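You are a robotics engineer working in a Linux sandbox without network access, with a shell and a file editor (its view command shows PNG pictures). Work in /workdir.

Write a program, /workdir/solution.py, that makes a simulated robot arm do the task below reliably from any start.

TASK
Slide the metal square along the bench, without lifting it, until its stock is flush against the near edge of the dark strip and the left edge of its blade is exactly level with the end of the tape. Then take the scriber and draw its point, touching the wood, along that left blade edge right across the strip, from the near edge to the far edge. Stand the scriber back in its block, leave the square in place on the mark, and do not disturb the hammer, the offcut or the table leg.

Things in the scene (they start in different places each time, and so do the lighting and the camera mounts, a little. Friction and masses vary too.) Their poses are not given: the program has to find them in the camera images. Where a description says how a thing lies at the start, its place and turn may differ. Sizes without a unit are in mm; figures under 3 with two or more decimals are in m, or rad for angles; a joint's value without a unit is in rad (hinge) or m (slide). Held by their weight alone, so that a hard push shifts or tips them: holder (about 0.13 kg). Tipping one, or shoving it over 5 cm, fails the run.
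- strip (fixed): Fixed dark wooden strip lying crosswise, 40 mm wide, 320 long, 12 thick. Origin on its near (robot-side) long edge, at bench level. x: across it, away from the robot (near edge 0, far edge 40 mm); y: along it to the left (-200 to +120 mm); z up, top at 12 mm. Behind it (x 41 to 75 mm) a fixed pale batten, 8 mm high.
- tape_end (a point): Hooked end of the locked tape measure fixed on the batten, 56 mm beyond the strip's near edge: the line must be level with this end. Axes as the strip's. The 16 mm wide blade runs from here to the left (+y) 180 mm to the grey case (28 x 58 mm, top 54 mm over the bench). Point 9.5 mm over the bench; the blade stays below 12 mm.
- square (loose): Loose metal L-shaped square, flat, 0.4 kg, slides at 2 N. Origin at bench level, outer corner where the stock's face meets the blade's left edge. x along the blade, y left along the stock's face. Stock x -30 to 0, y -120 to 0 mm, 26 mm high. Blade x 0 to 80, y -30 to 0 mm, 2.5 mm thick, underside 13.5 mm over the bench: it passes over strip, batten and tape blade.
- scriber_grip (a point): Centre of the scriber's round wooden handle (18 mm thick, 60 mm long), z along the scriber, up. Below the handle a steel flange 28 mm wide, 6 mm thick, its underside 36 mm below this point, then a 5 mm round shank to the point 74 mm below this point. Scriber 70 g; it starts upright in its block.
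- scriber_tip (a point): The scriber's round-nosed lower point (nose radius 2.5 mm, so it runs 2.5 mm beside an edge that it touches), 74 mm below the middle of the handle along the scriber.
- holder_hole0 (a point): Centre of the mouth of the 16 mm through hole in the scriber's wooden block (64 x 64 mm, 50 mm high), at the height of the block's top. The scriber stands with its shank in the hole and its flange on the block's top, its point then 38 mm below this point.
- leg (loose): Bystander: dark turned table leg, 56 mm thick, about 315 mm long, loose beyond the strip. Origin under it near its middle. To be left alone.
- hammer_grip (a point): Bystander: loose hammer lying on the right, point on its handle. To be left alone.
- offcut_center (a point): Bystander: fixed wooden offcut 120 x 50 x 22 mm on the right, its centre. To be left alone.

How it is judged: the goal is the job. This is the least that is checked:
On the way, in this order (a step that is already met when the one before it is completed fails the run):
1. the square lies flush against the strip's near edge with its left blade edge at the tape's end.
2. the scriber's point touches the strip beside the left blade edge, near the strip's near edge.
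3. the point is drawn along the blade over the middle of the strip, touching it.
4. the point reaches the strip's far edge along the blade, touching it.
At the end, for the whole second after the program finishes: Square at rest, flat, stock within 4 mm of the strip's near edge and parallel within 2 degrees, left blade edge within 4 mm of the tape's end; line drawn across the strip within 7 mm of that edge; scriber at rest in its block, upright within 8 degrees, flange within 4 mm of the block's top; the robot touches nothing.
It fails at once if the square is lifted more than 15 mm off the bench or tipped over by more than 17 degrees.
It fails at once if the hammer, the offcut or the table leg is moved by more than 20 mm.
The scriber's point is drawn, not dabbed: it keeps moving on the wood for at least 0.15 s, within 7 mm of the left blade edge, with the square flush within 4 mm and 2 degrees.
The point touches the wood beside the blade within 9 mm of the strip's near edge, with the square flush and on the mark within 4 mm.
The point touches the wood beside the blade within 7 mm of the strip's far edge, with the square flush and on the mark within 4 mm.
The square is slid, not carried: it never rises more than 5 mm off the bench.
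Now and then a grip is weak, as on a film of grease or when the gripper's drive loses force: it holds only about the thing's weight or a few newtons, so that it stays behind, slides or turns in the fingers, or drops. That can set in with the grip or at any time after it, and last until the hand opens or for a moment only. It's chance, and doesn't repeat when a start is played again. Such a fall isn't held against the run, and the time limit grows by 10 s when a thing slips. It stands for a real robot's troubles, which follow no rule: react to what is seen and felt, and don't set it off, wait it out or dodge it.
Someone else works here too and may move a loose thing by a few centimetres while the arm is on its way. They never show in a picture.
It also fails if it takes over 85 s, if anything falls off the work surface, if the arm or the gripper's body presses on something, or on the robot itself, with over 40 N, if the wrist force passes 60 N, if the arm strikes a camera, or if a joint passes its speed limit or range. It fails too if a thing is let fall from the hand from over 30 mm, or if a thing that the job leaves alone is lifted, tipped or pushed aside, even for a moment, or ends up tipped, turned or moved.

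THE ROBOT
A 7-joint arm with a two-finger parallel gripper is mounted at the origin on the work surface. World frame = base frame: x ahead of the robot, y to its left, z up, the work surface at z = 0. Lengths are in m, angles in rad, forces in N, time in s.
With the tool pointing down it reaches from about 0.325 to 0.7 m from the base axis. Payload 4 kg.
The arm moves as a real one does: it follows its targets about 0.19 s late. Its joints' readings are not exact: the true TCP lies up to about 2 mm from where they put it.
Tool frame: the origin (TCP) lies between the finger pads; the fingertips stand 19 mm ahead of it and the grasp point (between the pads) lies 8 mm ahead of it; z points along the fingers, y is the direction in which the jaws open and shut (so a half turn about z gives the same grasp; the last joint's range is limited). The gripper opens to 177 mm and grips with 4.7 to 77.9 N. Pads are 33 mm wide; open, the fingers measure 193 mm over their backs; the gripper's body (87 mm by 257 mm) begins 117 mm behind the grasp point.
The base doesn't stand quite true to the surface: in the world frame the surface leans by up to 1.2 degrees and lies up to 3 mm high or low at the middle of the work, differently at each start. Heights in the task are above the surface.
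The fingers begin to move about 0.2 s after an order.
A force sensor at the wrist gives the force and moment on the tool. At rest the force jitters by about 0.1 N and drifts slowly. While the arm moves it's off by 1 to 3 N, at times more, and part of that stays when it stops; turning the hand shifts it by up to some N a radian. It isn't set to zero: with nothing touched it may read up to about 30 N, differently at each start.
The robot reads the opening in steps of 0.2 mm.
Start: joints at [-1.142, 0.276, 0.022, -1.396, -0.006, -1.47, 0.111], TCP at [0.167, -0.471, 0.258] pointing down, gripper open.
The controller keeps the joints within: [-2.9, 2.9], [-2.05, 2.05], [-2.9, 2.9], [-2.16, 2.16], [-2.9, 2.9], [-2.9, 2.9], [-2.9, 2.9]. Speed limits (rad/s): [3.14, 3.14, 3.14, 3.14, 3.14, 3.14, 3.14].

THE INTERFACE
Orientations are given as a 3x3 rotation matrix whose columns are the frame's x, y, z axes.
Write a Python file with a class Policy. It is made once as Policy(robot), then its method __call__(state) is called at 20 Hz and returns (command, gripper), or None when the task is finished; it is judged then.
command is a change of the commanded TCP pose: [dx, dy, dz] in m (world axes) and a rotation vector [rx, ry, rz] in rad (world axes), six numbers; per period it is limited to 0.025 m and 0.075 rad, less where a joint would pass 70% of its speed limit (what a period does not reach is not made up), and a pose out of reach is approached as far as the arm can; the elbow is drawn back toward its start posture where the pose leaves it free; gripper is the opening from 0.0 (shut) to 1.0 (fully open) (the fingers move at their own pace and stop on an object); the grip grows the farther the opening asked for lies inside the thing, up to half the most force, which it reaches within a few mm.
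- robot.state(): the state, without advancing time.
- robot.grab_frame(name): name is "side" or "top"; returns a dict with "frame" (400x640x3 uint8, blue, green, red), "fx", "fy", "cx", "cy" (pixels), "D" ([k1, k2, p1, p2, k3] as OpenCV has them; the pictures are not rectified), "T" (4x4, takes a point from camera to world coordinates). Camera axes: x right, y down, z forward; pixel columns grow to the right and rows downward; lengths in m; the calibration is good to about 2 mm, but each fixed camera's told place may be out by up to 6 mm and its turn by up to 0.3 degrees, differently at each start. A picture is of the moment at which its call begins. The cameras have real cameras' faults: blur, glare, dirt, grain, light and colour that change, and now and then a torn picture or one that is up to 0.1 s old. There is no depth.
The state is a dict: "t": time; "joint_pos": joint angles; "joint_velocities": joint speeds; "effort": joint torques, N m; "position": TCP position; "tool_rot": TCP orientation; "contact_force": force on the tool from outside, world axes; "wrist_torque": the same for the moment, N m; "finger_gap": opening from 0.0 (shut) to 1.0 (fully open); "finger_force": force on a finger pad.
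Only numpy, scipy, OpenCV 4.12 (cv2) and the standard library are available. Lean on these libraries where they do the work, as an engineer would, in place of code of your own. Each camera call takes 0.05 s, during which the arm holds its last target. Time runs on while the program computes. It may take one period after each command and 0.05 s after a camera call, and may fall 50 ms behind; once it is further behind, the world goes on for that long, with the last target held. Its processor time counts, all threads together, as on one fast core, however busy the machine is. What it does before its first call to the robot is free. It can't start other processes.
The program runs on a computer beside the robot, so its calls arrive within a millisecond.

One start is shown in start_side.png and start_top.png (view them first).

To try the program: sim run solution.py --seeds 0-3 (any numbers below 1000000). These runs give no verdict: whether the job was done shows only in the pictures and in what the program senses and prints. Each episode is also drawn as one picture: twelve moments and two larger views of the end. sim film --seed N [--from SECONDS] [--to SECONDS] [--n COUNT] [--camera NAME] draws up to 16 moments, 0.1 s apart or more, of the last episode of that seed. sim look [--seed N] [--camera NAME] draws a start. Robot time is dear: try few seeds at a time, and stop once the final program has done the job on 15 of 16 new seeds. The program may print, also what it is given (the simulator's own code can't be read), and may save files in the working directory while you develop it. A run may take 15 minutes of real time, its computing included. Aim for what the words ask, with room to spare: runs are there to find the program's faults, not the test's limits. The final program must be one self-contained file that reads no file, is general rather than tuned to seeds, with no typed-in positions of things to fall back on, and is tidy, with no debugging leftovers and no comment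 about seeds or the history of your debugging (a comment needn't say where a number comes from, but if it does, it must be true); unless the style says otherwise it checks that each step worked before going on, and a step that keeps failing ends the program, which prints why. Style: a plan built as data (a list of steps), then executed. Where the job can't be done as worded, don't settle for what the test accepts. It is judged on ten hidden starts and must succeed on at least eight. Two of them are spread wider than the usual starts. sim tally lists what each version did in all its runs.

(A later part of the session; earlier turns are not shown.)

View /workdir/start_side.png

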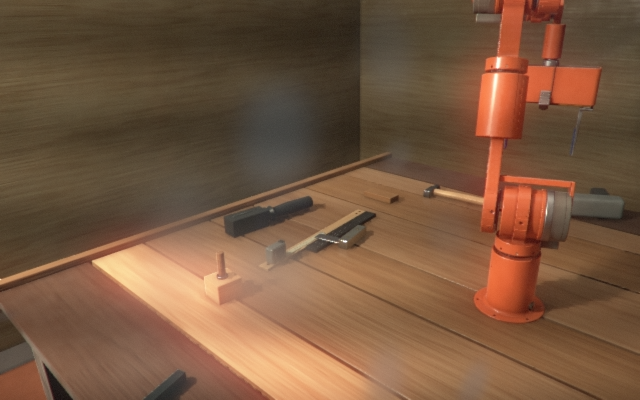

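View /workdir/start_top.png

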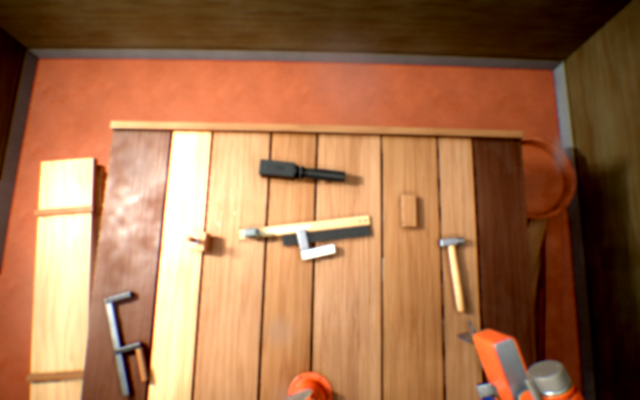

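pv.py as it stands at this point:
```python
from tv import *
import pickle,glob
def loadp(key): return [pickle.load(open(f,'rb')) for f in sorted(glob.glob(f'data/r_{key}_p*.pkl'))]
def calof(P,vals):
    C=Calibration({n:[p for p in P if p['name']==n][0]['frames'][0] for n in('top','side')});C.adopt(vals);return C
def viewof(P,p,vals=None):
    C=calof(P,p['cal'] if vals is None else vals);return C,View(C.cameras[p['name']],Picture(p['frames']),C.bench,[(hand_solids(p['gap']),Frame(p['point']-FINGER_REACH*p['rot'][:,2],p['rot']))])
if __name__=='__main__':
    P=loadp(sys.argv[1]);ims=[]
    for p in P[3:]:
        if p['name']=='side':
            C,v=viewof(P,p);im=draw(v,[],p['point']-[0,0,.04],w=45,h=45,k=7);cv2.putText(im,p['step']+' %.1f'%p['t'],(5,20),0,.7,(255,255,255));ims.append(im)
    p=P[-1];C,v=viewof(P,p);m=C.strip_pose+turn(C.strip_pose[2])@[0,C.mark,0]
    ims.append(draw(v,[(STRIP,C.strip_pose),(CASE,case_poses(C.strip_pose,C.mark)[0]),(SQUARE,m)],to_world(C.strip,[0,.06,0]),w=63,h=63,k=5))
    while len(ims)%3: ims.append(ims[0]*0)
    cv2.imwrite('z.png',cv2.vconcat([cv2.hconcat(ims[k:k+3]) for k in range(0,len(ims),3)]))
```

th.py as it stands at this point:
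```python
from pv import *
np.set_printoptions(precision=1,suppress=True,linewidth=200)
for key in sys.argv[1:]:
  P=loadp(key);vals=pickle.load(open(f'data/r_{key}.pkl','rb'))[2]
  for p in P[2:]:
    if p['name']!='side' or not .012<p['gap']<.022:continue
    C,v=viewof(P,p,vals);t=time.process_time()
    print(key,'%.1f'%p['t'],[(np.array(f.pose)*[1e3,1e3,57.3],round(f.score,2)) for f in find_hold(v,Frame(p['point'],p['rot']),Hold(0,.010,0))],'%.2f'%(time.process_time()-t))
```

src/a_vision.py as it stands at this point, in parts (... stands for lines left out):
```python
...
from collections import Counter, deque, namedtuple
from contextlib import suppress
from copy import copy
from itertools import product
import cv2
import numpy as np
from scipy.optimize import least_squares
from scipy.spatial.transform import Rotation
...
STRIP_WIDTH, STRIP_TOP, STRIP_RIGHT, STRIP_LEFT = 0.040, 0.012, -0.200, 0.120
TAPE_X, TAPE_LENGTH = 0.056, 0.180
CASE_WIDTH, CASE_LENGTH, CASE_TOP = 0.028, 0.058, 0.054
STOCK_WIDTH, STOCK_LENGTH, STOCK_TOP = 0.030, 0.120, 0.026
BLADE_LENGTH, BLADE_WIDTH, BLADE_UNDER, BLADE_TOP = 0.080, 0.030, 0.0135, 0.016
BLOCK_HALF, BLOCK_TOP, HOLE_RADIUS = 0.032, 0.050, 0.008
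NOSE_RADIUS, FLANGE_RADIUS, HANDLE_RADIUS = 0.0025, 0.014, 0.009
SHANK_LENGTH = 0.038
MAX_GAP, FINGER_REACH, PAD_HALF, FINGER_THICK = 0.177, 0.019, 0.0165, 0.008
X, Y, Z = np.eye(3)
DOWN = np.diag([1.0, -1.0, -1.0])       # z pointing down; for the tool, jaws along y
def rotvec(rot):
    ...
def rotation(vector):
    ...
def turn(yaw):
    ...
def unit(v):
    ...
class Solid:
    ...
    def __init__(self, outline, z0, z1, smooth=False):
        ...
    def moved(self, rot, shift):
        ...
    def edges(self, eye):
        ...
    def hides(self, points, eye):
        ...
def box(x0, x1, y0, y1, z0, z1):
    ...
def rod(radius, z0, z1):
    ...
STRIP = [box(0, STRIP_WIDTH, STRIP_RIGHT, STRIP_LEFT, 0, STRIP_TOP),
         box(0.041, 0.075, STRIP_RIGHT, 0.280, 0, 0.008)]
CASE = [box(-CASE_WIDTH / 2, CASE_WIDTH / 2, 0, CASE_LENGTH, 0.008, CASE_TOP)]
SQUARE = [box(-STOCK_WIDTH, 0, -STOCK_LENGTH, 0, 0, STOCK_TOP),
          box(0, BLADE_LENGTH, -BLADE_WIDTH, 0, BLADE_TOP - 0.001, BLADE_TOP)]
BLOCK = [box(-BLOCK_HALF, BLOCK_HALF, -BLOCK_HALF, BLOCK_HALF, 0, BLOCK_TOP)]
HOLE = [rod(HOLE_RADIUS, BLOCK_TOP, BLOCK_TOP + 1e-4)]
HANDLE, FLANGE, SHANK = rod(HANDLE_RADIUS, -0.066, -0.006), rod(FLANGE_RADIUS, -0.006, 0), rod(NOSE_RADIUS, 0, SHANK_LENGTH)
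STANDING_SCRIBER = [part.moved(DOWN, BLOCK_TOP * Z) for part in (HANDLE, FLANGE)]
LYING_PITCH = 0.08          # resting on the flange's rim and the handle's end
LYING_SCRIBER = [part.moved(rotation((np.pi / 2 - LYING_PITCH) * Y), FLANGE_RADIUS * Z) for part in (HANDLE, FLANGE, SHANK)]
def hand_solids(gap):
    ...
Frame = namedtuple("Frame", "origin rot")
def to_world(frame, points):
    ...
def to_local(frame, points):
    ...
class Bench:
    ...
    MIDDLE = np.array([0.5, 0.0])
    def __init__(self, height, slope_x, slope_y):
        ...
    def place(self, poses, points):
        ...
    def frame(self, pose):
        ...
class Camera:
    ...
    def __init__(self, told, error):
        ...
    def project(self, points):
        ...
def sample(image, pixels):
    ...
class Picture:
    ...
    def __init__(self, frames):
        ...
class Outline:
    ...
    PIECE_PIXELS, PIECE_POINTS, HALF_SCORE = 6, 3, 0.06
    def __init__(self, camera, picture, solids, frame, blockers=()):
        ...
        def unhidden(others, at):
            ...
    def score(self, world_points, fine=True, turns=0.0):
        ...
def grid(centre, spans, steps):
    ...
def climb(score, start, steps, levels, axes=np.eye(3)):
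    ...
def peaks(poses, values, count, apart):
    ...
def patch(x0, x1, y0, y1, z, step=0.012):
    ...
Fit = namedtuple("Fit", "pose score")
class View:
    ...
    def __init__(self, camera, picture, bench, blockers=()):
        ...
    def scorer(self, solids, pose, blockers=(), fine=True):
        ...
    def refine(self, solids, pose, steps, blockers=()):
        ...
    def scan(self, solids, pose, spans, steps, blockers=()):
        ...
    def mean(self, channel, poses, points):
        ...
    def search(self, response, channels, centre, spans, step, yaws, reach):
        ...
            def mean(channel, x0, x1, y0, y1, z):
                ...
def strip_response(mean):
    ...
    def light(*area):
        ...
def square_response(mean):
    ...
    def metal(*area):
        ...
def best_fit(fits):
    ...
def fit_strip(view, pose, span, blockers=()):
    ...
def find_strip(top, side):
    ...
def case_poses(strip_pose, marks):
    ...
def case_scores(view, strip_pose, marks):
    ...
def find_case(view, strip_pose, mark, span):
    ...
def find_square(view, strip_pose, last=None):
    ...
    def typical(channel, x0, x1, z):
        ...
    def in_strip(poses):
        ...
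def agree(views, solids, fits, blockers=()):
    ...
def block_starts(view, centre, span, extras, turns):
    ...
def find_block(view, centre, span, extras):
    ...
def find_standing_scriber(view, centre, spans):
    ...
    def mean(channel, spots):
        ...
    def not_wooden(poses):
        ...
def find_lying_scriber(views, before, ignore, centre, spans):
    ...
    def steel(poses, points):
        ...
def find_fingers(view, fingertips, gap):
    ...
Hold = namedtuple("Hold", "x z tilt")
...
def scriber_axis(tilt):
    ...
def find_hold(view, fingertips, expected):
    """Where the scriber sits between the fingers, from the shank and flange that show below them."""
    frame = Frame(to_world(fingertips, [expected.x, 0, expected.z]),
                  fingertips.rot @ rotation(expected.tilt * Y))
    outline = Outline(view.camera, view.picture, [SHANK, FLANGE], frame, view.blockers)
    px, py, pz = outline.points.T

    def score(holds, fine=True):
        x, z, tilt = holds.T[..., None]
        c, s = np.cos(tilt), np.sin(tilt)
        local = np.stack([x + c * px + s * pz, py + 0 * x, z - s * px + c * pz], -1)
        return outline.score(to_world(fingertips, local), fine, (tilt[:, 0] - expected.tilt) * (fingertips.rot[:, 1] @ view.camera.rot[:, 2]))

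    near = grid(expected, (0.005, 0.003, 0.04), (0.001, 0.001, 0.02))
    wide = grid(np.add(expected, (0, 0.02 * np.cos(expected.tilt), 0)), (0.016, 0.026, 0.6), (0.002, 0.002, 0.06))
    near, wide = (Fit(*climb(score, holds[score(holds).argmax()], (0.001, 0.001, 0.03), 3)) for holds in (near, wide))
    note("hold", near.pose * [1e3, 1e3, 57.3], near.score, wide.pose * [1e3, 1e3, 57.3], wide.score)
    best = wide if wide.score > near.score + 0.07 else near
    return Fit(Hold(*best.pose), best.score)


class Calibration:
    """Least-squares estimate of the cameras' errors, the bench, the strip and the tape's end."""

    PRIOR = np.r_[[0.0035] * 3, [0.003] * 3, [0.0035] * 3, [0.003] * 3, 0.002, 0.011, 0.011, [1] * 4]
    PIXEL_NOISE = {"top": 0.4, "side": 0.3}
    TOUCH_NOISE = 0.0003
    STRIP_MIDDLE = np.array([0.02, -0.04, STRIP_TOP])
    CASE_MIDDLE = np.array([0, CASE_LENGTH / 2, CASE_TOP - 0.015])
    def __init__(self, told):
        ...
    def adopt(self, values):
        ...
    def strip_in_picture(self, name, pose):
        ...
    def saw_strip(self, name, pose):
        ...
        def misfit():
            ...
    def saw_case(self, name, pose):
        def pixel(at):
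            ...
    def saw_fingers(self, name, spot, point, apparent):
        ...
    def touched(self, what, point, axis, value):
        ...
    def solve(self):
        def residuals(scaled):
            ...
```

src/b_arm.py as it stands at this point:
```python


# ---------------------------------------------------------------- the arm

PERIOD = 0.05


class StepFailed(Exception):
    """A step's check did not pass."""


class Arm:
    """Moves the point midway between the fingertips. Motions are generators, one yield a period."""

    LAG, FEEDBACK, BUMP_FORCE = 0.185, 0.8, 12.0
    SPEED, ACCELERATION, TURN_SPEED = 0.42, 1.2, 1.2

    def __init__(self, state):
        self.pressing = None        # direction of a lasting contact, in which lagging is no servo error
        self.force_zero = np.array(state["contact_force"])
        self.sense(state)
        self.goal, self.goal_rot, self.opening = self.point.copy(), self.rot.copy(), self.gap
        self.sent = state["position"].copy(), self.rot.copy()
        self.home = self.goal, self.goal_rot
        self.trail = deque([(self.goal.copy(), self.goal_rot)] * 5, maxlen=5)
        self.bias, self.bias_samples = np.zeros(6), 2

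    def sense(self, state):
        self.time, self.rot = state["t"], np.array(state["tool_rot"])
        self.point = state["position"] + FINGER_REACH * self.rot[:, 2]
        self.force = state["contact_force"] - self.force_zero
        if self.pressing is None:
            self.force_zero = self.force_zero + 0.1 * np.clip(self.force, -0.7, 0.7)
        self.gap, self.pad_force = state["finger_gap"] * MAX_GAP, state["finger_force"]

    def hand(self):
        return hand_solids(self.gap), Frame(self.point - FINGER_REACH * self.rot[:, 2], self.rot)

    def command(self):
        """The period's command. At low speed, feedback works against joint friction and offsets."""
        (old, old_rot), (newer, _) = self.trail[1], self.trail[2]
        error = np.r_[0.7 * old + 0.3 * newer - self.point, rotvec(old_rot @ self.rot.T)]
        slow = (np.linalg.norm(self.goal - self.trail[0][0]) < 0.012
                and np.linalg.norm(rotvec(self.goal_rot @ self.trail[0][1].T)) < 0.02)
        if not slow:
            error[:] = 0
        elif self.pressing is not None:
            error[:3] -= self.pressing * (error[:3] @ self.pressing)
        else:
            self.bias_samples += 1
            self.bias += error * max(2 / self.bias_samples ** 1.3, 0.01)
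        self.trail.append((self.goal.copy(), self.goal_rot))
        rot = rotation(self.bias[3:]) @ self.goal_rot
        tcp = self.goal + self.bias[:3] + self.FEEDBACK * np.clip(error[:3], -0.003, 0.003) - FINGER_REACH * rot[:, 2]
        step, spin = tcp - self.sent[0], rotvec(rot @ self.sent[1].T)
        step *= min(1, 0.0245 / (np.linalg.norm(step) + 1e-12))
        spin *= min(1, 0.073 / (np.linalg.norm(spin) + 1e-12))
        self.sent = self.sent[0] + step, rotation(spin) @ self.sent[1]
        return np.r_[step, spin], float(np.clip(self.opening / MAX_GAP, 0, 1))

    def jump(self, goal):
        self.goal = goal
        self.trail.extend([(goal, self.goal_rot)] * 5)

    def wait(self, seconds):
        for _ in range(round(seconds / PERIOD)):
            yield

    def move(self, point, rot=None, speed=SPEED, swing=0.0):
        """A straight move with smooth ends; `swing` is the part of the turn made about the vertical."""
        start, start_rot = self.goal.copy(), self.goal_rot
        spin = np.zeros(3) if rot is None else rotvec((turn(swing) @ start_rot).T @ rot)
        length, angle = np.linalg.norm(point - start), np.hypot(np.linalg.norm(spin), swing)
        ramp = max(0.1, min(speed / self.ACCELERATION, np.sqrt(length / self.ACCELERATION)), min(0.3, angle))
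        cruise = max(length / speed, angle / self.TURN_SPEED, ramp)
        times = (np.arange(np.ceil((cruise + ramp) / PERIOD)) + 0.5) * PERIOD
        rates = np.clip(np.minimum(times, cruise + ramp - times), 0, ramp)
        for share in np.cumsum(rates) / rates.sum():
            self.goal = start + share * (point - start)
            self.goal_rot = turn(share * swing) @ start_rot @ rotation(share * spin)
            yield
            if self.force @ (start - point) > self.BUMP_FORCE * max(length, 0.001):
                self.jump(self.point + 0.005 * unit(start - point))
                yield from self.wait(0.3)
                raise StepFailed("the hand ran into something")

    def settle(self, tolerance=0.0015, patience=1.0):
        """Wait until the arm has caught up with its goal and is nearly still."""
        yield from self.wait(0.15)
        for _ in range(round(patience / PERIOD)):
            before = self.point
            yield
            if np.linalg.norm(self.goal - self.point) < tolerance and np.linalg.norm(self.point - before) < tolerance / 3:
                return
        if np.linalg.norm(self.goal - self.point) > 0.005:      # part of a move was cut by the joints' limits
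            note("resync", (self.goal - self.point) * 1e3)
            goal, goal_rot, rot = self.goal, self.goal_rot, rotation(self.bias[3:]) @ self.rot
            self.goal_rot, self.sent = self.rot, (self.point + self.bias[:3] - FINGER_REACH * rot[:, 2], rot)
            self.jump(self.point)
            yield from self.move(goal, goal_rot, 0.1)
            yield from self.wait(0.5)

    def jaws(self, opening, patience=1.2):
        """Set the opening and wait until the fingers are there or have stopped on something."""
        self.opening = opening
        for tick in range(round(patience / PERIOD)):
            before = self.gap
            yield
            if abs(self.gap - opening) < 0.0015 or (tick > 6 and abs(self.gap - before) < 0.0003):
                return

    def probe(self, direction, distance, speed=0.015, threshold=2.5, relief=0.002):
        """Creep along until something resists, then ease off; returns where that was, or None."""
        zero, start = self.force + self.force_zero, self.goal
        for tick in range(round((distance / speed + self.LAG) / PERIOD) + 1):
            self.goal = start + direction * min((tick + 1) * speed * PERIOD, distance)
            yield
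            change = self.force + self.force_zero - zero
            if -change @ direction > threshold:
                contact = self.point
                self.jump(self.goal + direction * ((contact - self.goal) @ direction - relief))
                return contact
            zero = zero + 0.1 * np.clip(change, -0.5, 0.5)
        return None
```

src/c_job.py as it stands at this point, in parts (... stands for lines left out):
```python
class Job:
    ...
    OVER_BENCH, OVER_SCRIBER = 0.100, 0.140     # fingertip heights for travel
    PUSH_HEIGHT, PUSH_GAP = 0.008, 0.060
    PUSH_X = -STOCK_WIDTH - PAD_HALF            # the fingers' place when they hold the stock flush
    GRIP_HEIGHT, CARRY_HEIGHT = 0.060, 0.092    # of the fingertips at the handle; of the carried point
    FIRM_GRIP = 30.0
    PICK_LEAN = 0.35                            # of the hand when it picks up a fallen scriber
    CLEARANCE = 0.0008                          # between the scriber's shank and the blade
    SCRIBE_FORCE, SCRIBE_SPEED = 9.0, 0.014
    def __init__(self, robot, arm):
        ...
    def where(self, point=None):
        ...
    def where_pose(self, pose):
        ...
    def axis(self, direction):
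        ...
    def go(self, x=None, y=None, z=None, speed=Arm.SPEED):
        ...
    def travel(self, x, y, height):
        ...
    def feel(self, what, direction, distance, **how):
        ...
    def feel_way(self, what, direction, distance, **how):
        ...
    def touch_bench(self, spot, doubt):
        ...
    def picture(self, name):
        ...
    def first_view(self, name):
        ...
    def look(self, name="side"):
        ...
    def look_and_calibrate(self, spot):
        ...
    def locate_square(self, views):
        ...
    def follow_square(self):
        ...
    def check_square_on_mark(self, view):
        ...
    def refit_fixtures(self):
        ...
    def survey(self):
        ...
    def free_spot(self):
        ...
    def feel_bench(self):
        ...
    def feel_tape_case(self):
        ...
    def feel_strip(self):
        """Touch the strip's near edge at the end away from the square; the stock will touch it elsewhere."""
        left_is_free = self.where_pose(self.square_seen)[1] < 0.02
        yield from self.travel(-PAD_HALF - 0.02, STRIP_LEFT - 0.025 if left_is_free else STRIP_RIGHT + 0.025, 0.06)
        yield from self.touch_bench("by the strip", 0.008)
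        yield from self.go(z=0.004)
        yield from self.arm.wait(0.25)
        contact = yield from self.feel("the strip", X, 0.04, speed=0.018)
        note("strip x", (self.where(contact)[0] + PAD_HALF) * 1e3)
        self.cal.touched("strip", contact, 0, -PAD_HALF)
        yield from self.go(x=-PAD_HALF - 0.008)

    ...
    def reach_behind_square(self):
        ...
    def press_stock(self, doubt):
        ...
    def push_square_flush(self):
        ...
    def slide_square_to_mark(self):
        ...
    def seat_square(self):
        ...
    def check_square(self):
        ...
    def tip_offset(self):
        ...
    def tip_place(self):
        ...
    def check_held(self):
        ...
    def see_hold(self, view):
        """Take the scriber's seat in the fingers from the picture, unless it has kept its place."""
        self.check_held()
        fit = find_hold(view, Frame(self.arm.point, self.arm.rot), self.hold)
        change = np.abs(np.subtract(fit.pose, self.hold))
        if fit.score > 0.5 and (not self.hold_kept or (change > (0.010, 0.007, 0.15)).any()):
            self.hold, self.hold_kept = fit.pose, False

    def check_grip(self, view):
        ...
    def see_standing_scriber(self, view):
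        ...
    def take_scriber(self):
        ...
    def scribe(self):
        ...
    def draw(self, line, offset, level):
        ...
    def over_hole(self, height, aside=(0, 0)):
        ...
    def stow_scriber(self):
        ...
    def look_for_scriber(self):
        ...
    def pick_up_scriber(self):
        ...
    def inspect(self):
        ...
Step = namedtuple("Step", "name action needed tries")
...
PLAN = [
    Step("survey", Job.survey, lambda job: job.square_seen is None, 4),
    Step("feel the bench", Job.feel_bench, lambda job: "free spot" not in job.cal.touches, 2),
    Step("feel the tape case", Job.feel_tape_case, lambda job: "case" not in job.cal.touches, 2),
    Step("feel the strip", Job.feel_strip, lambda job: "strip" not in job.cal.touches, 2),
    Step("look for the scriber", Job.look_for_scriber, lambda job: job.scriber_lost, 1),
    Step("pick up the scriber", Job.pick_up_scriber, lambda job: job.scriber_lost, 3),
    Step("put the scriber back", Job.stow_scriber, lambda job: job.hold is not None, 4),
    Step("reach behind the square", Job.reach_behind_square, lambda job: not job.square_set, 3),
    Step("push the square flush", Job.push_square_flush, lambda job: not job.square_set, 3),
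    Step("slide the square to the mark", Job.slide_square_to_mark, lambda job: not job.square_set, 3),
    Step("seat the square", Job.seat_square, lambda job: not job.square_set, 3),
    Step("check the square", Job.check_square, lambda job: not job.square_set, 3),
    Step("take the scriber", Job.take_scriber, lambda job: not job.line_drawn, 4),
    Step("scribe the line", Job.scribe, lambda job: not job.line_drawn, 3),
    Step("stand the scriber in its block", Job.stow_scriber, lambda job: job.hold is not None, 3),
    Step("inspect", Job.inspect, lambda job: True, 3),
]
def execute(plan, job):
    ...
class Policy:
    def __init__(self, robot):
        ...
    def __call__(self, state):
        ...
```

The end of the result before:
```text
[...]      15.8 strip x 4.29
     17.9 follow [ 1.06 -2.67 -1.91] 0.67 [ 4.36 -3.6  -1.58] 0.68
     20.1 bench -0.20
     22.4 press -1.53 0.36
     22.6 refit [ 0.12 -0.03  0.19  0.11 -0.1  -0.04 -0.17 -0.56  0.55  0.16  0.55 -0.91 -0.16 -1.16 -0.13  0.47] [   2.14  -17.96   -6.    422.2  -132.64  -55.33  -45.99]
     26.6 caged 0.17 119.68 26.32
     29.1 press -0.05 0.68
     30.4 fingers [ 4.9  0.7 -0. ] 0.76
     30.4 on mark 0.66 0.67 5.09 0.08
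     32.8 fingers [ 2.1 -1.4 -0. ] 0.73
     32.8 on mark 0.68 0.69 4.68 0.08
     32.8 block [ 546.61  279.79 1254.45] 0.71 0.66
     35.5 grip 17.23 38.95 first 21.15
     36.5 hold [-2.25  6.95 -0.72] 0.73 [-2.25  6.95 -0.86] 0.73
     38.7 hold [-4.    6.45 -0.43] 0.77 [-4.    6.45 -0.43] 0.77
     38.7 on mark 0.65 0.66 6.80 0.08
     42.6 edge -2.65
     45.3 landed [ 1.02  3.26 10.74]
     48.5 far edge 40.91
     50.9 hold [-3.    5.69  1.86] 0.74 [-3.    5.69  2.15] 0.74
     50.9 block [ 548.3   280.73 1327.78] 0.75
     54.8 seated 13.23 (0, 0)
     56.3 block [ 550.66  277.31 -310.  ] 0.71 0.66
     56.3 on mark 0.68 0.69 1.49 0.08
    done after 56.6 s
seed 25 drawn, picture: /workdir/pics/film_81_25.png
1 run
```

```bash
cd /workdir; python3 - <<'E'
def rep(a,b):
    global s
    assert a in s,a
    s=s.replace(a,b)
def between(a,b,new):
    global s
    i=s.index(a);j=s.index(b,i);s=s[:i]+new+s[j:]
s=open('src/a_vision.py').read()
between("    near = grid(expected","class Calibration",'''    near = grid(expected, (0.006, 0.004, 0.06), (0.001, 0.001, 0.02))
    wide = grid(np.add(expected, (0, 0.02 * np.cos(expected.tilt), 0)), (0.016, 0.026, 0.6), (0.002, 0.002, 0.06))
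    near_values = score(near)
    starts = near[near_values.argmax()], wide[score(wide).argmax()]
    best = best_fit(Fit(*climb(score, start, (0.001, 0.001, 0.03), 3)) for start in starts)
    note("hold", near_values.max(), best.pose * [1e3, 1e3, 57.3], best.score)
    return Fit(Hold(*best.pose), best.score), near_values.max()


''')
rep('''    """Where the scriber sits between the fingers, from the shank and flange that show below them."""''','''    """The best fit of the shank and flange that show below the fingers, and the score of the expected hold."""''')
open('src/a_vision.py','w').write(s)
s=open('src/b_arm.py').read()
rep('''            self.goal = start + share * (point - start)
''','''            self.goal = start + share * (point - start)
            self.goal[:2] *= max(1, keep_off / np.linalg.norm(self.goal[:2]))
''')
rep("        ramp = max(","        keep_off = min(self.BASE_CLEARANCE, np.linalg.norm(start[:2]), np.linalg.norm(point[:2]))\n        ramp = max(")
rep('''"""A straight move with smooth ends; `swing` is the part of the turn made about the vertical."""''','''"""A smooth move, straight but for skirting the base; `swing` is the part of the turn about the vertical."""''')
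rep("    SPEED, ACC","    BASE_CLEARANCE = 0.38\n    SPEED, ACC")
open('src/b_arm.py','w').write(s)
s=open('src/c_job.py').read()
rep("        fit = find_hold(","        fit, as_expected = find_hold(")
between("        if fit.score > 0.5 and (not self.hold_kept","            self.hold, self.hold_kept = fit.pose",'''        slipped = fit.score > as_expected + 0.1 and (change > (0.010, 0.007, 0.15)).any()
        if fit.score > 0.5 and (slipped or (not self.hold_kept and (change < (0.010, 0.007, 0.15)).all())):
''')
between("        left_is_free =","        yield from self.touch_bench(\"by the",'''        square_y = self.where_pose(self.square_seen)[1]
        y = STRIP_LEFT - 0.025 if square_y < 0.02 else max(STRIP_RIGHT + 0.025, square_y - STOCK_LENGTH - 0.065)
        yield from self.travel(-PAD_HALF - 0.02, y, 0.06)
''')
open('src/c_job.py','w').write(s)
E
cat > th.py <<'E'
from pv import *
import a_vision;a_vision.note=lambda *a:None
import glob
for key in '269514 185923 449456 071460 546866 284070 877858 900512'.split():
  P=loadp(key);o=[]
  for p in P[2:]:
    if p['name']!='side' or not p['hold']:continue
    C,v=viewof(P,p);r=[]
    for d in ((0,0,0),(0,-.012,0),(0,0,.25),(0,-.025,0)):
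        f,e=find_hold(v,Frame(p['point'],p['rot']),Hold(*np.add((0,.01,0),d)));r.append('%.2f'%(f.score-e))
    o.append('/'.join(r))
  print(key,*o[:5])
E
python3 th.py; cat src/b_arm.py src/c_job.py
```

```text
269514 0.04/0.14/0.08/0.34 0.00/0.07/0.12/0.17 0.03/0.15/0.09/0.28
185923 0.00/0.17/0.00/0.29 0.00/0.15/0.08/0.22 0.00/0.17/0.00/0.25
449456 0.00/0.07/0.07/0.32 0.03/0.08/0.18/0.09 0.00/0.12/0.10/0.31
071460 0.00/0.12/0.09/0.27 0.00/0.06/0.14/0.12 0.00/0.22/0.05/0.29
546866 0.02/0.12/0.10/0.14 0.00/0.11/0.08/0.05 0.00/0.17/0.02/0.14 0.00/0.09/0.09/0.09 0.00/0.07/0.12/0.03
284070 0.00/0.18/0.07/0.26 0.00/0.07/0.09/0.22 0.04/0.16/0.06/0.25
877858 0.00/0.09/0.06/0.33 0.00/0.08/0.05/0.21 0.00/0.08/0.08/0.32
900512 0.00/0.04/0.14/0.36 0.00/0.08/0.07/0.24 0.00/0.09/0.07/0.42 0.00/0.08/0.14/0.35 0.00/0.10/0.06/0.20


# ---------------------------------------------------------------- the arm

PERIOD = 0.05


class StepFailed(Exception):
    """A step's check did not pass."""


class Arm:
    """Moves the point midway between the fingertips. Motions are generators, one yield a period."""

    LAG, FEEDBACK, BUMP_FORCE = 0.185, 0.8, 12.0
    BASE_CLEARANCE = 0.38
    SPEED, ACCELERATION, TURN_SPEED = 0.42, 1.2, 1.2

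    def __init__(self, state):
        self.pressing = None        # direction of a lasting contact, in which lagging is no servo error
        self.force_zero = np.array(state["contact_force"])
        self.sense(state)
        self.goal, self.goal_rot, self.opening = self.point.copy(), self.rot.copy(), self.gap
        self.sent = state["position"].copy(), self.rot.copy()
        self.home = self.goal, self.goal_rot
        self.trail = deque([(self.goal.copy(), self.goal_rot)] * 5, maxlen=5)
        self.bias, self.bias_samples = np.zeros(6), 2

    def sense(self, state):
        self.time, self.rot = state["t"], np.array(state["tool_rot"])
        self.point = state["position"] + FINGER_REACH * self.rot[:, 2]
        self.force = state["contact_force"] - self.force_zero
        if self.pressing is None:
            self.force_zero = self.force_zero + 0.1 * np.clip(self.force, -0.7, 0.7)
        self.gap, self.pad_force = state["finger_gap"] * MAX_GAP, state["finger_force"]

    def hand(self):
        return hand_solids(self.gap), Frame(self.point - FINGER_REACH * self.rot[:, 2], self.rot)

    def command(self):
        """The period's command. At low speed, feedback works against joint friction and offsets."""
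        (old, old_rot), (newer, _) = self.trail[1], self.trail[2]
        error = np.r_[0.7 * old + 0.3 * newer - self.point, rotvec(old_rot @ self.rot.T)]
        slow = (np.linalg.norm(self.goal - self.trail[0][0]) < 0.012
                and np.linalg.norm(rotvec(self.goal_rot @ self.trail[0][1].T)) < 0.02)
        if not slow:
            error[:] = 0
        elif self.pressing is not None:
            error[:3] -= self.pressing * (error[:3] @ self.pressing)
        else:
            self.bias_samples += 1
            self.bias += error * max(2 / self.bias_samples ** 1.3, 0.01)
        self.trail.append((self.goal.copy(), self.goal_rot))
        rot = rotation(self.bias[3:]) @ self.goal_rot
        tcp = self.goal + self.bias[:3] + self.FEEDBACK * np.clip(error[:3], -0.003, 0.003) - FINGER_REACH * rot[:, 2]
        step, spin = tcp - self.sent[0], rotvec(rot @ self.sent[1].T)
        step *= min(1, 0.0245 / (np.linalg.norm(step) + 1e-12))
        spin *= min(1, 0.073 / (np.linalg.norm(spin) + 1e-12))
        self.sent = self.sent[0] + step, rotation(spin) @ self.sent[1]
        return np.r_[step, spin], float(np.clip(self.opening / MAX_GAP, 0, 1))

    def jump(self, goal):
        self.goal = goal
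        self.trail.extend([(goal, self.goal_rot)] * 5)

    def wait(self, seconds):
        for _ in range(round(seconds / PERIOD)):
            yield

    def move(self, point, rot=None, speed=SPEED, swing=0.0):
        """A smooth move, straight but for skirting the base; `swing` is the part of the turn about the vertical."""
        start, start_rot = self.goal.copy(), self.goal_rot
        spin = np.zeros(3) if rot is None else rotvec((turn(swing) @ start_rot).T @ rot)
        length, angle = np.linalg.norm(point - start), np.hypot(np.linalg.norm(spin), swing)
        keep_off = min(self.BASE_CLEARANCE, np.linalg.norm(start[:2]), np.linalg.norm(point[:2]))
        ramp = max(0.1, min(speed / self.ACCELERATION, np.sqrt(length / self.ACCELERATION)), min(0.3, angle))
        cruise = max(length / speed, angle / self.TURN_SPEED, ramp)
        times = (np.arange(np.ceil((cruise + ramp) / PERIOD)) + 0.5) * PERIOD
        rates = np.clip(np.minimum(times, cruise + ramp - times), 0, ramp)
        for share in np.cumsum(rates) / rates.sum():
            self.goal = start + share * (point - start)
            self.goal[:2] *= max(1, keep_off / np.linalg.norm(self.goal[:2]))
            self.goal_rot = turn(share * swing) @ start_rot @ rotation(share * spin)
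            yield
            if self.force @ (start - point) > self.BUMP_FORCE * max(length, 0.001):
                self.jump(self.point + 0.005 * unit(start - point))
                yield from self.wait(0.3)
                raise StepFailed("the hand ran into something")

    def settle(self, tolerance=0.0015, patience=1.0):
        """Wait until the arm has caught up with its goal and is nearly still."""
        yield from self.wait(0.15)
        for _ in range(round(patience / PERIOD)):
            before = self.point
            yield
            if np.linalg.norm(self.goal - self.point) < tolerance and np.linalg.norm(self.point - before) < tolerance / 3:
                return
        if np.linalg.norm(self.goal - self.point) > 0.005:      # part of a move was cut by the joints' limits
            note("resync", (self.goal - self.point) * 1e3)
            goal, goal_rot, rot = self.goal, self.goal_rot, rotation(self.bias[3:]) @ self.rot
            self.goal_rot, self.sent = self.rot, (self.point + self.bias[:3] - FINGER_REACH * rot[:, 2], rot)
            self.jump(self.point)
            yield from self.move(goal, goal_rot, 0.1)
            yield from self.wait(0.5)

    def jaws(self, opening, patience=1.2):
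        """Set the opening and wait until the fingers are there or have stopped on something."""
        self.opening = opening
        for tick in range(round(patience / PERIOD)):
            before = self.gap
            yield
            if abs(self.gap - opening) < 0.0015 or (tick > 6 and abs(self.gap - before) < 0.0003):
                return

    def probe(self, direction, distance, speed=0.015, threshold=2.5, relief=0.002):
        """Creep along until something resists, then ease off; returns where that was, or None."""
        zero, start = self.force + self.force_zero, self.goal
        for tick in range(round((distance / speed + self.LAG) / PERIOD) + 1):
            self.goal = start + direction * min((tick + 1) * speed * PERIOD, distance)
            yield
            change = self.force + self.force_zero - zero
            if -change @ direction > threshold:
                contact = self.point
                self.jump(self.goal + direction * ((contact - self.goal) @ direction - relief))
                return contact
            zero = zero + 0.1 * np.clip(change, -0.5, 0.5)
        return None


# ---------------------------------------------------------------- the job

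class Job:
    """The steps of the work, and what is known of the scene. Places are in the strip's frame."""

    OVER_BENCH, OVER_SCRIBER = 0.100, 0.140     # fingertip heights for travel
    PUSH_HEIGHT, PUSH_GAP = 0.008, 0.060
    PUSH_X = -STOCK_WIDTH - PAD_HALF            # the fingers' place when they hold the stock flush
    GRIP_HEIGHT, CARRY_HEIGHT = 0.060, 0.092    # of the fingertips at the handle; of the carried point
    FIRM_GRIP = 30.0
    PICK_LEAN = 0.35                            # of the hand when it picks up a fallen scriber
    CLEARANCE = 0.0008                          # between the scriber's shank and the blade
    SCRIBE_FORCE, SCRIBE_SPEED = 9.0, 0.014

    def __init__(self, robot, arm):
        self.robot, self.arm = robot, arm
        self.cal = self.first_pictures = None
        self.square_set = self.line_drawn = False
        self.square_y = None        # the left blade edge, counted from the mark
        self.square_seen = None     # the square's pose as last seen
        self.square_support = None  # how well it fitted on the mark when it had just been set
        self.block = None           # the block's pose
        self.hold = None            # how the scriber sits in the fingers, while it is held
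        self.hold_yaw = 0.0         # the hand's heading while it stands the scriber in the block
        self.hold_kept = False      # it still sits as it did when it was taken from the block
        self.scriber_lost = False

    # ---- moving

    def where(self, point=None):
        """The fingertips' place, or that of a world point."""
        return to_local(self.cal.strip, self.arm.point if point is None else point)

    def where_pose(self, pose):
        return self.where(self.cal.bench.frame(pose).origin)

    def axis(self, direction):
        return self.cal.strip.rot @ direction

    def go(self, x=None, y=None, z=None, speed=Arm.SPEED):
        """Move with the tool square to the bench and the jaws along the strip; None keeps a coordinate."""
        place = [old if new is None else new for old, new in zip(self.where(self.arm.goal), (x, y, z))]
        yield from self.arm.move(to_world(self.cal.strip, place), self.cal.strip.rot @ DOWN, speed)

    def travel(self, x, y, height):
        """Go up, across and down to a height, passing over the scriber if it stands near the way."""
        start = self.where(self.arm.goal)
        way = np.linspace(start[:2], (x, y), 30)
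        near_block = np.linalg.norm(way - self.where_pose(self.block)[:2], axis=1).min() < 0.12
        across = max(height, self.OVER_SCRIBER) if near_block else height
        if start[2] < across - 0.002:
            yield from self.arm.move(self.arm.goal + self.axis(Z) * (across - start[2]))
        yield from self.go(x, y, across)
        if across > height:
            yield from self.go(z=height)

    def feel(self, what, direction, distance, **how):
        contact = yield from self.arm.probe(self.axis(direction), distance, **how)
        if contact is None:
            raise StepFailed(f"{what} was not felt where it should be")
        return contact

    def feel_way(self, what, direction, distance, **how):
        if (yield from self.arm.probe(self.axis(direction), distance, **how)) is not None:
            raise StepFailed(f"{what} is blocked")

    def touch_bench(self, spot, doubt):
        yield from self.go(z=doubt + 0.003, speed=0.2)
        yield from self.arm.settle(0.003)
        contact = yield from self.feel("the bench", -Z, 2 * doubt + 0.005)
        note("bench", self.where(contact)[2] * 1e3)
        self.cal.touched(spot, contact, 2, 0.0)

    # ---- looking

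    def picture(self, name):
        frames = [self.robot.grab_frame(name)]
        self.arm.sense(self.robot.state())
        return Picture(frames + [self.robot.grab_frame(name) for _ in range(2)])

    def first_view(self, name):
        return View(self.cal.cameras[name], self.first_pictures[name], self.cal.bench)

    def look(self, name="side"):
        return View(self.cal.cameras[name], self.picture(name), self.cal.bench, [self.arm.hand()])

    def look_and_calibrate(self, spot):
        """Look from the side, and correct that camera by where it shows the open fingers."""
        arm, view = self.arm, self.look()
        fit = find_fingers(view, Frame(arm.point, arm.rot), arm.gap)
        note("fingers", (fit.pose - arm.point) @ view.camera.rot * 1e3, fit.score)
        if fit.score > 0.5:
            self.cal.saw_fingers("side", spot, arm.point, fit.pose)
        return View(self.cal.cameras["side"], view.picture, self.cal.bench, view.blockers)

    def locate_square(self, views):
        fits = [find_square(view, self.cal.strip_pose) for view in views]
        fit = agree(views, SQUARE, fits, [(STRIP, self.cal.strip)])
        if fit.score < 0.4:
            raise StepFailed("the square is not to be seen")
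        self.square_seen = fit.pose

    def follow_square(self):
        """Look again from close by, in case the square has been moved; if in doubt, use both cameras."""
        view, blockers = self.look(), [(STRIP, self.cal.strip)]
        start = view.scan(SQUARE, self.square_seen, (0.008, 0.008, 0), (0.002, 0.002, 1), blockers)
        stayed = view.refine(SQUARE, start, (0.002, 0.002, 0.02), blockers)
        found = find_square(view, self.cal.strip_pose, self.square_seen)
        note("follow", (stayed.pose - self.square_seen) * [1e3, 1e3, 57.3], stayed.score, (found.pose - self.square_seen) * [1e3, 1e3, 57.3], found.score)
        if stayed.score > max(0.45, found.score - 0.04):
            self.square_seen = stayed.pose
        elif found.score > 0.6:
            self.square_seen = found.pose
        else:
            yield from self.arm.move(*self.arm.home)
            yield from self.arm.wait(0.2)
            self.locate_square([self.look(name) for name in self.first_pictures])
            x, y, _ = self.where_pose(self.square_seen)
            yield from self.travel(x - 0.06, y - 0.055, self.OVER_BENCH)

    def check_square_on_mark(self, view):
        """Fail if the square fits clearly worse on the mark than somewhere else, or than it did when set."""
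        cal = self.cal
        on_mark = cal.strip_pose + turn(cal.strip_pose[2]) @ [0, cal.mark, 0]
        near = on_mark + grid((0, 0, 0), (0.002, 0.003, 0), (0.001, 0.001, 1)) @ turn(on_mark[2]).T
        blockers = view.blockers + [(STRIP, cal.strip), (BLOCK + STANDING_SCRIBER, cal.bench.frame(self.block))]
        outline = Outline(view.camera, view.picture, SQUARE, cal.bench.frame(on_mark), blockers)
        support = outline.score(cal.bench.place(near, outline.points)).max()
        leeway = 0.08 + 0.3 * (1 - outline.visible_share)
        found = find_square(view, cal.strip_pose)
        shift = np.linalg.norm(np.subtract(*cal.bench.place([found.pose, on_mark], SQUARE[0].low)), axis=1).max()
        note("on mark", support, found.score, shift * 1e3, leeway)
        if not self.square_set:
            self.square_support = support
        self.square_seen = found.pose if found.score > support else on_mark
        if support < max(0.35, self.square_support - leeway) or (found.score > support + leeway and shift > 0.006):
            self.square_set = False
            raise StepFailed("the square is not seen on the mark")

    def refit_fixtures(self):
        for name in self.first_pictures:
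            view = self.first_view(name)
            self.cal.saw_strip(name, fit_strip(view, self.cal.strip_pose, 0.006).pose)
            case = find_case(view, self.cal.strip_pose, self.cal.mark, 0.012)
            if case.score > 0.5:
                self.cal.saw_case(name, case.pose)
        r = self.cal.solve()
        note("refit", r[19:], self.cal.values[12:] * 1e3)

    # ---- steps: finding the fixed things
< truncated lines 288-382 >
... 2
        yield from self.go(self.PUSH_X - 0.005, centre + self.square_y)
        yield from arm.jaws(STOCK_LENGTH + 0.030)
        yield from self.feel_way("the way past the stock's ends", X, 0.009, speed=0.02, threshold=5.0)
        yield from self.go(x=-PAD_HALF - 0.006, speed=0.1)
        arm.opening = STOCK_LENGTH + 0.004
        yield from self.go(y=centre, speed=0.06)
        yield from arm.settle(0.001)
        arm.opening = STOCK_LENGTH - 0.001
        yield from arm.wait(0.3)
        yield from arm.settle(0.0005, 0.8)
        caught = abs(arm.gap - STOCK_LENGTH) < 0.002 and arm.pad_force > 0.3
        note("caged", (self.where()[1] - centre) * 1e3, arm.gap * 1e3, arm.pad_force)
        arm.opening = STOCK_LENGTH + 0.012
        yield from arm.wait(0.2)
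        self.square_y = self.where()[1] - centre
        yield from arm.wait(0.15)
        if not caught or abs(self.square_y) > 0.0015:
            raise StepFailed("the stock was not felt between the fingers at the mark")

    def seat_square(self):
        yield from self.go(self.PUSH_X - 0.007, speed=0.15)
        yield from self.arm.wait(0.1)
        yield from self.arm.jaws(self.PUSH_GAP)
        yield from self.press_stock(0.0015)
        yield from self.go(x=self.PUSH_X - 0.008)

    def check_square(self):
        yield from self.go(z=self.OVER_SCRIBER)
        yield from self.arm.settle(0.002)
        view = self.look_and_calibrate("over the square")
        self.check_square_on_mark(view)
        self.square_set = True

    # ---- steps: the scriber

    def tip_offset(self):
        """From the fingertips to the held scriber's point, in the tool frame."""
        return np.array([self.hold.x, 0, self.hold.z]) + SHANK_LENGTH * scriber_axis(self.hold.tilt)

    def tip_place(self):
        return self.where(self.arm.point + self.arm.rot @ self.tip_offset())

    def check_held(self):
        if self.arm.gap < 2 * HANDLE_RADIUS - 0.005:
            self.hold, self.scriber_lost = None, True
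            raise StepFailed("the scriber has slipped out of the fingers")

    def see_hold(self, view):
        """Take the scriber's seat in the fingers from the picture, unless it has kept its place."""
        self.check_held()
        fit, as_expected = find_hold(view, Frame(self.arm.point, self.arm.rot), self.hold)
        change = np.abs(np.subtract(fit.pose, self.hold))
        slipped = fit.score > as_expected + 0.1 and (change > (0.010, 0.007, 0.15)).any()
        if fit.score > 0.5 and (slipped or (not self.hold_kept and (change < (0.010, 0.007, 0.15)).all())):
            self.hold, self.hold_kept = fit.pose, False

    def check_grip(self, view):
        self.see_hold(view)
        if not self.hold_kept or self.arm.pad_force < self.FIRM_GRIP:
            raise StepFailed("the scriber is slipping in the fingers")

    def see_standing_scriber(self, view):
        standing = find_standing_scriber(view, self.block[:2], (0.09, 0.09))
        empty = best_fit(find_block(view, pose[:2], 0.008, HOLE) for pose in (standing.pose, self.block))
        note("block", standing.pose * 1e3, standing.score, empty.score)
        self.scriber_lost = standing.score < max(0.35, 0.82 * empty.score)
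        if self.scriber_lost:
            raise StepFailed("the scriber is not to be seen in its block")
        self.block = standing.pose

    def take_scriber(self):
        arm = self.arm
        arm.opening = 0.06
        yield from self.travel(*self.where_pose(self.block)[:2], self.OVER_SCRIBER)
        yield from arm.settle(0.002)
        view = self.look_and_calibrate("over the block")
        self.check_square_on_mark(view)
        self.see_standing_scriber(view)
        yield from self.go(*self.where_pose(self.block)[:2])
        yield from self.go(z=self.GRIP_HEIGHT, speed=0.15)
        arm.opening = 0.036
        yield from arm.settle(0.001)
        first = None
        for _ in range(22):
            arm.opening = max(arm.opening - 0.002, 0.008)
            if first is None and arm.pad_force > 0: first = arm.gap
            yield
        note("grip", arm.gap * 1e3, arm.pad_force, "first", (first or 0) * 1e3)
        if abs(arm.gap - 2 * HANDLE_RADIUS) > 0.003 or arm.pad_force < self.FIRM_GRIP:
            yield from arm.jaws(0.05)
            raise StepFailed("the fingers have no firm grip on the handle")
        self.hold, self.hold_yaw, self.hold_kept = Hold(0.0, self.where()[2] - BLOCK_TOP, 0.0), 0.0, True
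        yield from self.go(z=self.OVER_SCRIBER, speed=0.15)
        yield from arm.settle(0.002)
        self.check_grip(self.look())

    def scribe(self):
        arm, length = self.arm, self.tip_offset()[2]
        line = self.cal.mark + self.square_y + NOSE_RADIUS + self.CLEARANCE
        yield from self.travel(-0.013, line + 0.012, self.OVER_SCRIBER)
        yield from arm.settle(0.002)
        view = self.look()
        self.check_grip(view)
        self.check_square_on_mark(view)

        yield from self.go(z=length + 0.016, speed=0.12)
        yield from arm.wait(0.15)
        yield from self.feel_way("the place in front of the strip", -Z, 0.011, speed=0.025)
        yield from arm.settle(0.0015)
        yield from self.feel("the strip's near edge", X, 0.02, speed=0.008, threshold=1.3)
        offset = -NOSE_RADIUS - self.tip_place()[0]         # the point's true x less the supposed one
        note("edge", offset * 1e3)
        yield from self.go(x=self.where(arm.goal)[0] - 0.002)
        yield from self.go(z=length + BLADE_TOP + 0.007)
        yield from self.go(0.001 - offset, line)
        yield from arm.settle(0.0006)
        zero = arm.force + arm.force_zero
        yield from self.feel("the strip's top", -Z, 0.016, speed=0.010, threshold=1.5, relief=-0.0005)
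        landed = self.tip_place()
        note("landed", (landed + [offset, -self.square_y - self.cal.mark, 0]) * 1e3)
        try:
            if not -0.004 < landed[2] - STRIP_TOP < 0.006:
                raise StepFailed("the point did not land on the strip")
            arm.pressing, arm.force_zero = self.axis(Z), zero
            yield from self.draw(line, offset, landed[2])
        except StepFailed:
            arm.pressing = None
            raise
        self.line_drawn, self.hold = True, self.hold._replace(z=self.hold.z + landed[2] - STRIP_TOP)
        arm.jump(arm.point + self.axis(Z) * 0.002)
        arm.pressing = None
        yield

    def draw(self, line, offset, level):
        """Draw the point along the blade under a steady load until it drops off the far edge."""
        arm, moving = self.arm, False
        for tick in range(round(6.0 / PERIOD)):
            x, y, z = self.tip_place() + [offset, 0, 0]
            load = arm.force @ self.axis(Z)
            note("  draw", np.array([x, y - self.square_y - self.cal.mark, z]) * 1e3, self.cal.strip.rot.T @ arm.force, arm.pad_force)
            if x > STRIP_WIDTH - 0.002 and load < 0.3 * self.SCRIBE_FORCE:
                note("far edge", x * 1e3)
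                return
            if x > STRIP_WIDTH + 0.005 or z < level - 0.003 or (moving and load < 0.7):
                raise StepFailed("the point did not stay on the wood from edge to edge")
            moving = moving or load > 0.7 * self.SCRIBE_FORCE
            excess = load - self.SCRIBE_FORCE       # ease off slowly, so that friction peaks do not unload the point
            rise = 4e-5 * min(excess, 0) + 0.7e-5 * max(excess, 0) + 4e-5 * max(excess - 8, 0)
            arm.goal = arm.goal + self.axis([self.SCRIBE_SPEED * PERIOD * moving, 0.03 * (line - y), rise])
            yield
        raise StepFailed("the point did not reach the far edge")

    def over_hole(self, height, aside=(0, 0)):
        """The hand's pose that holds the scriber upright with its point at a height in the hole's axis."""
        rot = self.cal.strip.rot @ turn(self.hold_yaw) @ DOWN @ rotation(-self.hold.tilt * Y)
        hole = to_world(self.cal.bench.frame(self.block), height * Z)
        return hole + self.axis([*aside, 0]) - rot @ self.tip_offset(), rot

    def stow_scriber(self):
        arm, down = self.arm, -self.axis(Z)
        yield from arm.move(arm.goal - down * max(self.CARRY_HEIGHT - self.tip_place()[2], 0))
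        yield from arm.move(*self.over_hole(self.CARRY_HEIGHT))
        yield from arm.settle(0.002)
        view = self.look()
        self.see_hold(view)
        stayed, found = (find_block(view, self.block[:2], span, HOLE) for span in (0.008, 0.06))
        fit = found if found.score > stayed.score + 0.05 else stayed
        note("block", fit.pose * 1e3, fit.score)
        if fit.score < 0.35:
            raise StepFailed("the block is not to be seen")
        self.block = fit.pose
        yield from arm.move(*self.over_hole(BLOCK_TOP + 0.03), 0.15)
        for aside in ((0, 0), (0.005, -0.003), (-0.005, 0.003), (0.003, 0.005), (-0.003, -0.005)):
            yield from arm.move(*self.over_hole(BLOCK_TOP + 0.008, aside), 0.08)
            yield from arm.settle(0.0012)
            self.check_held()
            if (yield from arm.probe(down, 0.016, 0.018, 2.0, relief=0.008)) is None:
                break
            yield from arm.wait(0.25)
        else:
            raise StepFailed("the point did not find the hole")
        if (yield from arm.probe(down, 0.021, 0.035)) is None:
            yield from self.feel("the block's top", -Z, 0.02, speed=0.014, threshold=2.0, relief=0.0005)
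        note("seated", self.tip_place()[2] * 1e3, aside)
        yield from arm.jaws(0.05)
        self.hold = None
        yield from arm.move(arm.goal - down * (self.OVER_SCRIBER - self.where()[2]), speed=0.2)

    def look_for_scriber(self):
        """See whether the scriber has stayed in its block."""
        self.arm.opening = 0.06
        yield from self.arm.move(self.arm.goal + self.axis(Z) * max(self.OVER_SCRIBER - self.where()[2], 0))
        yield from self.arm.wait(0.4)
        with suppress(StepFailed):
            self.see_standing_scriber(self.look())

    def pick_up_scriber(self):
        """Take the fallen scriber by its handle with the hand leaning, then swing it upright."""
        arm, cal = self.arm, self.cal
        arm.opening = 0.044
        yield from arm.move(*arm.home)
        yield from arm.wait(0.2)
        views = [self.look(name) for name in self.first_pictures]
        known = [(SQUARE, cal.bench.frame(self.square_seen)), (BLOCK, cal.bench.frame(self.block))]
        fit = find_lying_scriber(views, self.first_pictures.values(), known, (0.52, 0.17), (0.22, 0.45))
        if fit.score < 0.7:
            self.scriber_lost = False
            raise StepFailed("the scriber is not to be seen on the bench")
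        bearing = np.arctan2(fit.pose[1], fit.pose[0])
        heading = bearing + np.clip((fit.pose[2] - bearing + np.pi) % (2 * np.pi) - np.pi, -2.7, 2.7)
        upright = cal.bench.rot @ turn(heading) @ DOWN
        lying = cal.bench.frame(fit.pose)
        above = to_world(lying, [-0.032, 0, self.OVER_SCRIBER + 0.01])
        yield from arm.move(above, upright, swing=heading - np.arctan2(arm.home[1][1, 0], arm.home[1][0, 0]))
        yield from arm.move(to_world(lying, [-0.032, 0, 0.045]), upright @ rotation(self.PICK_LEAN * Y), 0.15)
        yield from arm.settle(0.003)
        yield from self.feel("the bench", -Z, 0.05, speed=0.025, threshold=3.5)
        yield from arm.wait(0.15)
        yield from arm.jaws(0.008)
        note("picked", arm.gap * 1e3, arm.pad_force, self.where() * 1e3)
        if abs(arm.gap - 2 * HANDLE_RADIUS) > 0.003:
            yield from arm.jaws(0.044)
            raise StepFailed("the fingers did not close on the handle")
        x, _, z = to_local(Frame(arm.point, arm.rot), to_world(lying, FLANGE_RADIUS * Z))
        self.hold = Hold(x, z, np.pi / 2 + LYING_PITCH - self.PICK_LEAN)
        self.hold_kept = self.scriber_lost = False
        final = np.arctan2(self.block[1], self.block[0]) - 1.9      # the wrist lies to the right and a little inward
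        self.hold_yaw = final - cal.strip_pose[2]
        yield from arm.move(arm.goal + 0.02 * Z)
        yield from arm.move(above, upright, 0.2)
        point, rot = self.over_hole(self.CARRY_HEIGHT + 0.01)
        yield from arm.move(point, cal.bench.rot @ turn(final) @ DOWN, swing=final - heading)
        yield from arm.move(point, rot)

    def inspect(self):
        yield from self.arm.settle(0.003)
        view = self.look()
        self.see_standing_scriber(view)
        self.check_square_on_mark(view)
        self.picture("top")


Step = namedtuple("Step", "name action needed tries")

# After a failed step the plan is gone through again from the top, leaving out what is not needed.
PLAN = [
    Step("survey", Job.survey, lambda job: job.square_seen is None, 4),
    Step("feel the bench", Job.feel_bench, lambda job: "free spot" not in job.cal.touches, 2),
    Step("feel the tape case", Job.feel_tape_case, lambda job: "case" not in job.cal.touches, 2),
    Step("feel the strip", Job.feel_strip, lambda job: "strip" not in job.cal.touches, 2),
    Step("look for the scriber", Job.look_for_scriber, lambda job: job.scriber_lost, 1),
    Step("pick up the scriber", Job.pick_up_scriber, lambda job: job.scriber_lost, 3),
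    Step("put the scriber back", Job.stow_scriber, lambda job: job.hold is not None, 4),
    Step("reach behind the square", Job.reach_behind_square, lambda job: not job.square_set, 3),
    Step("push the square flush", Job.push_square_flush, lambda job: not job.square_set, 3),
    Step("slide the square to the mark", Job.slide_square_to_mark, lambda job: not job.square_set, 3),
    Step("seat the square", Job.seat_square, lambda job: not job.square_set, 3),
    Step("check the square", Job.check_square, lambda job: not job.square_set, 3),
    Step("take the scriber", Job.take_scriber, lambda job: not job.line_drawn, 4),
    Step("scribe the line", Job.scribe, lambda job: not job.line_drawn, 3),
    Step("stand the scriber in its block", Job.stow_scriber, lambda job: job.hold is not None, 3),
    Step("inspect", Job.inspect, lambda job: True, 3),
]


def execute(plan, job):
    failures = Counter()
    while True:
        try:
            for step in plan:
                if step.needed(job):
                    note("==", step.name)
                    yield from step.action(job)
            print(f"done after {job.arm.time:.1f} s")
            return
        except StepFailed as failure:
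            failures[step.name] += 1
            print(f"{job.arm.time:.1f} s, {step.name}: {failure}")
            if failures[step.name] >= step.tries:
                print(f"giving up: '{step.name}' failed {step.tries} times")
                return


class Policy:
    def __init__(self, robot):
        self.arm = Arm(robot.state())
        self.job = Job(robot, self.arm)
        self.work = execute(PLAN, self.job)

    def __call__(self, state):
        self.arm.sense(state)
        for _ in self.work:
            return self.arm.command()
        return None
```

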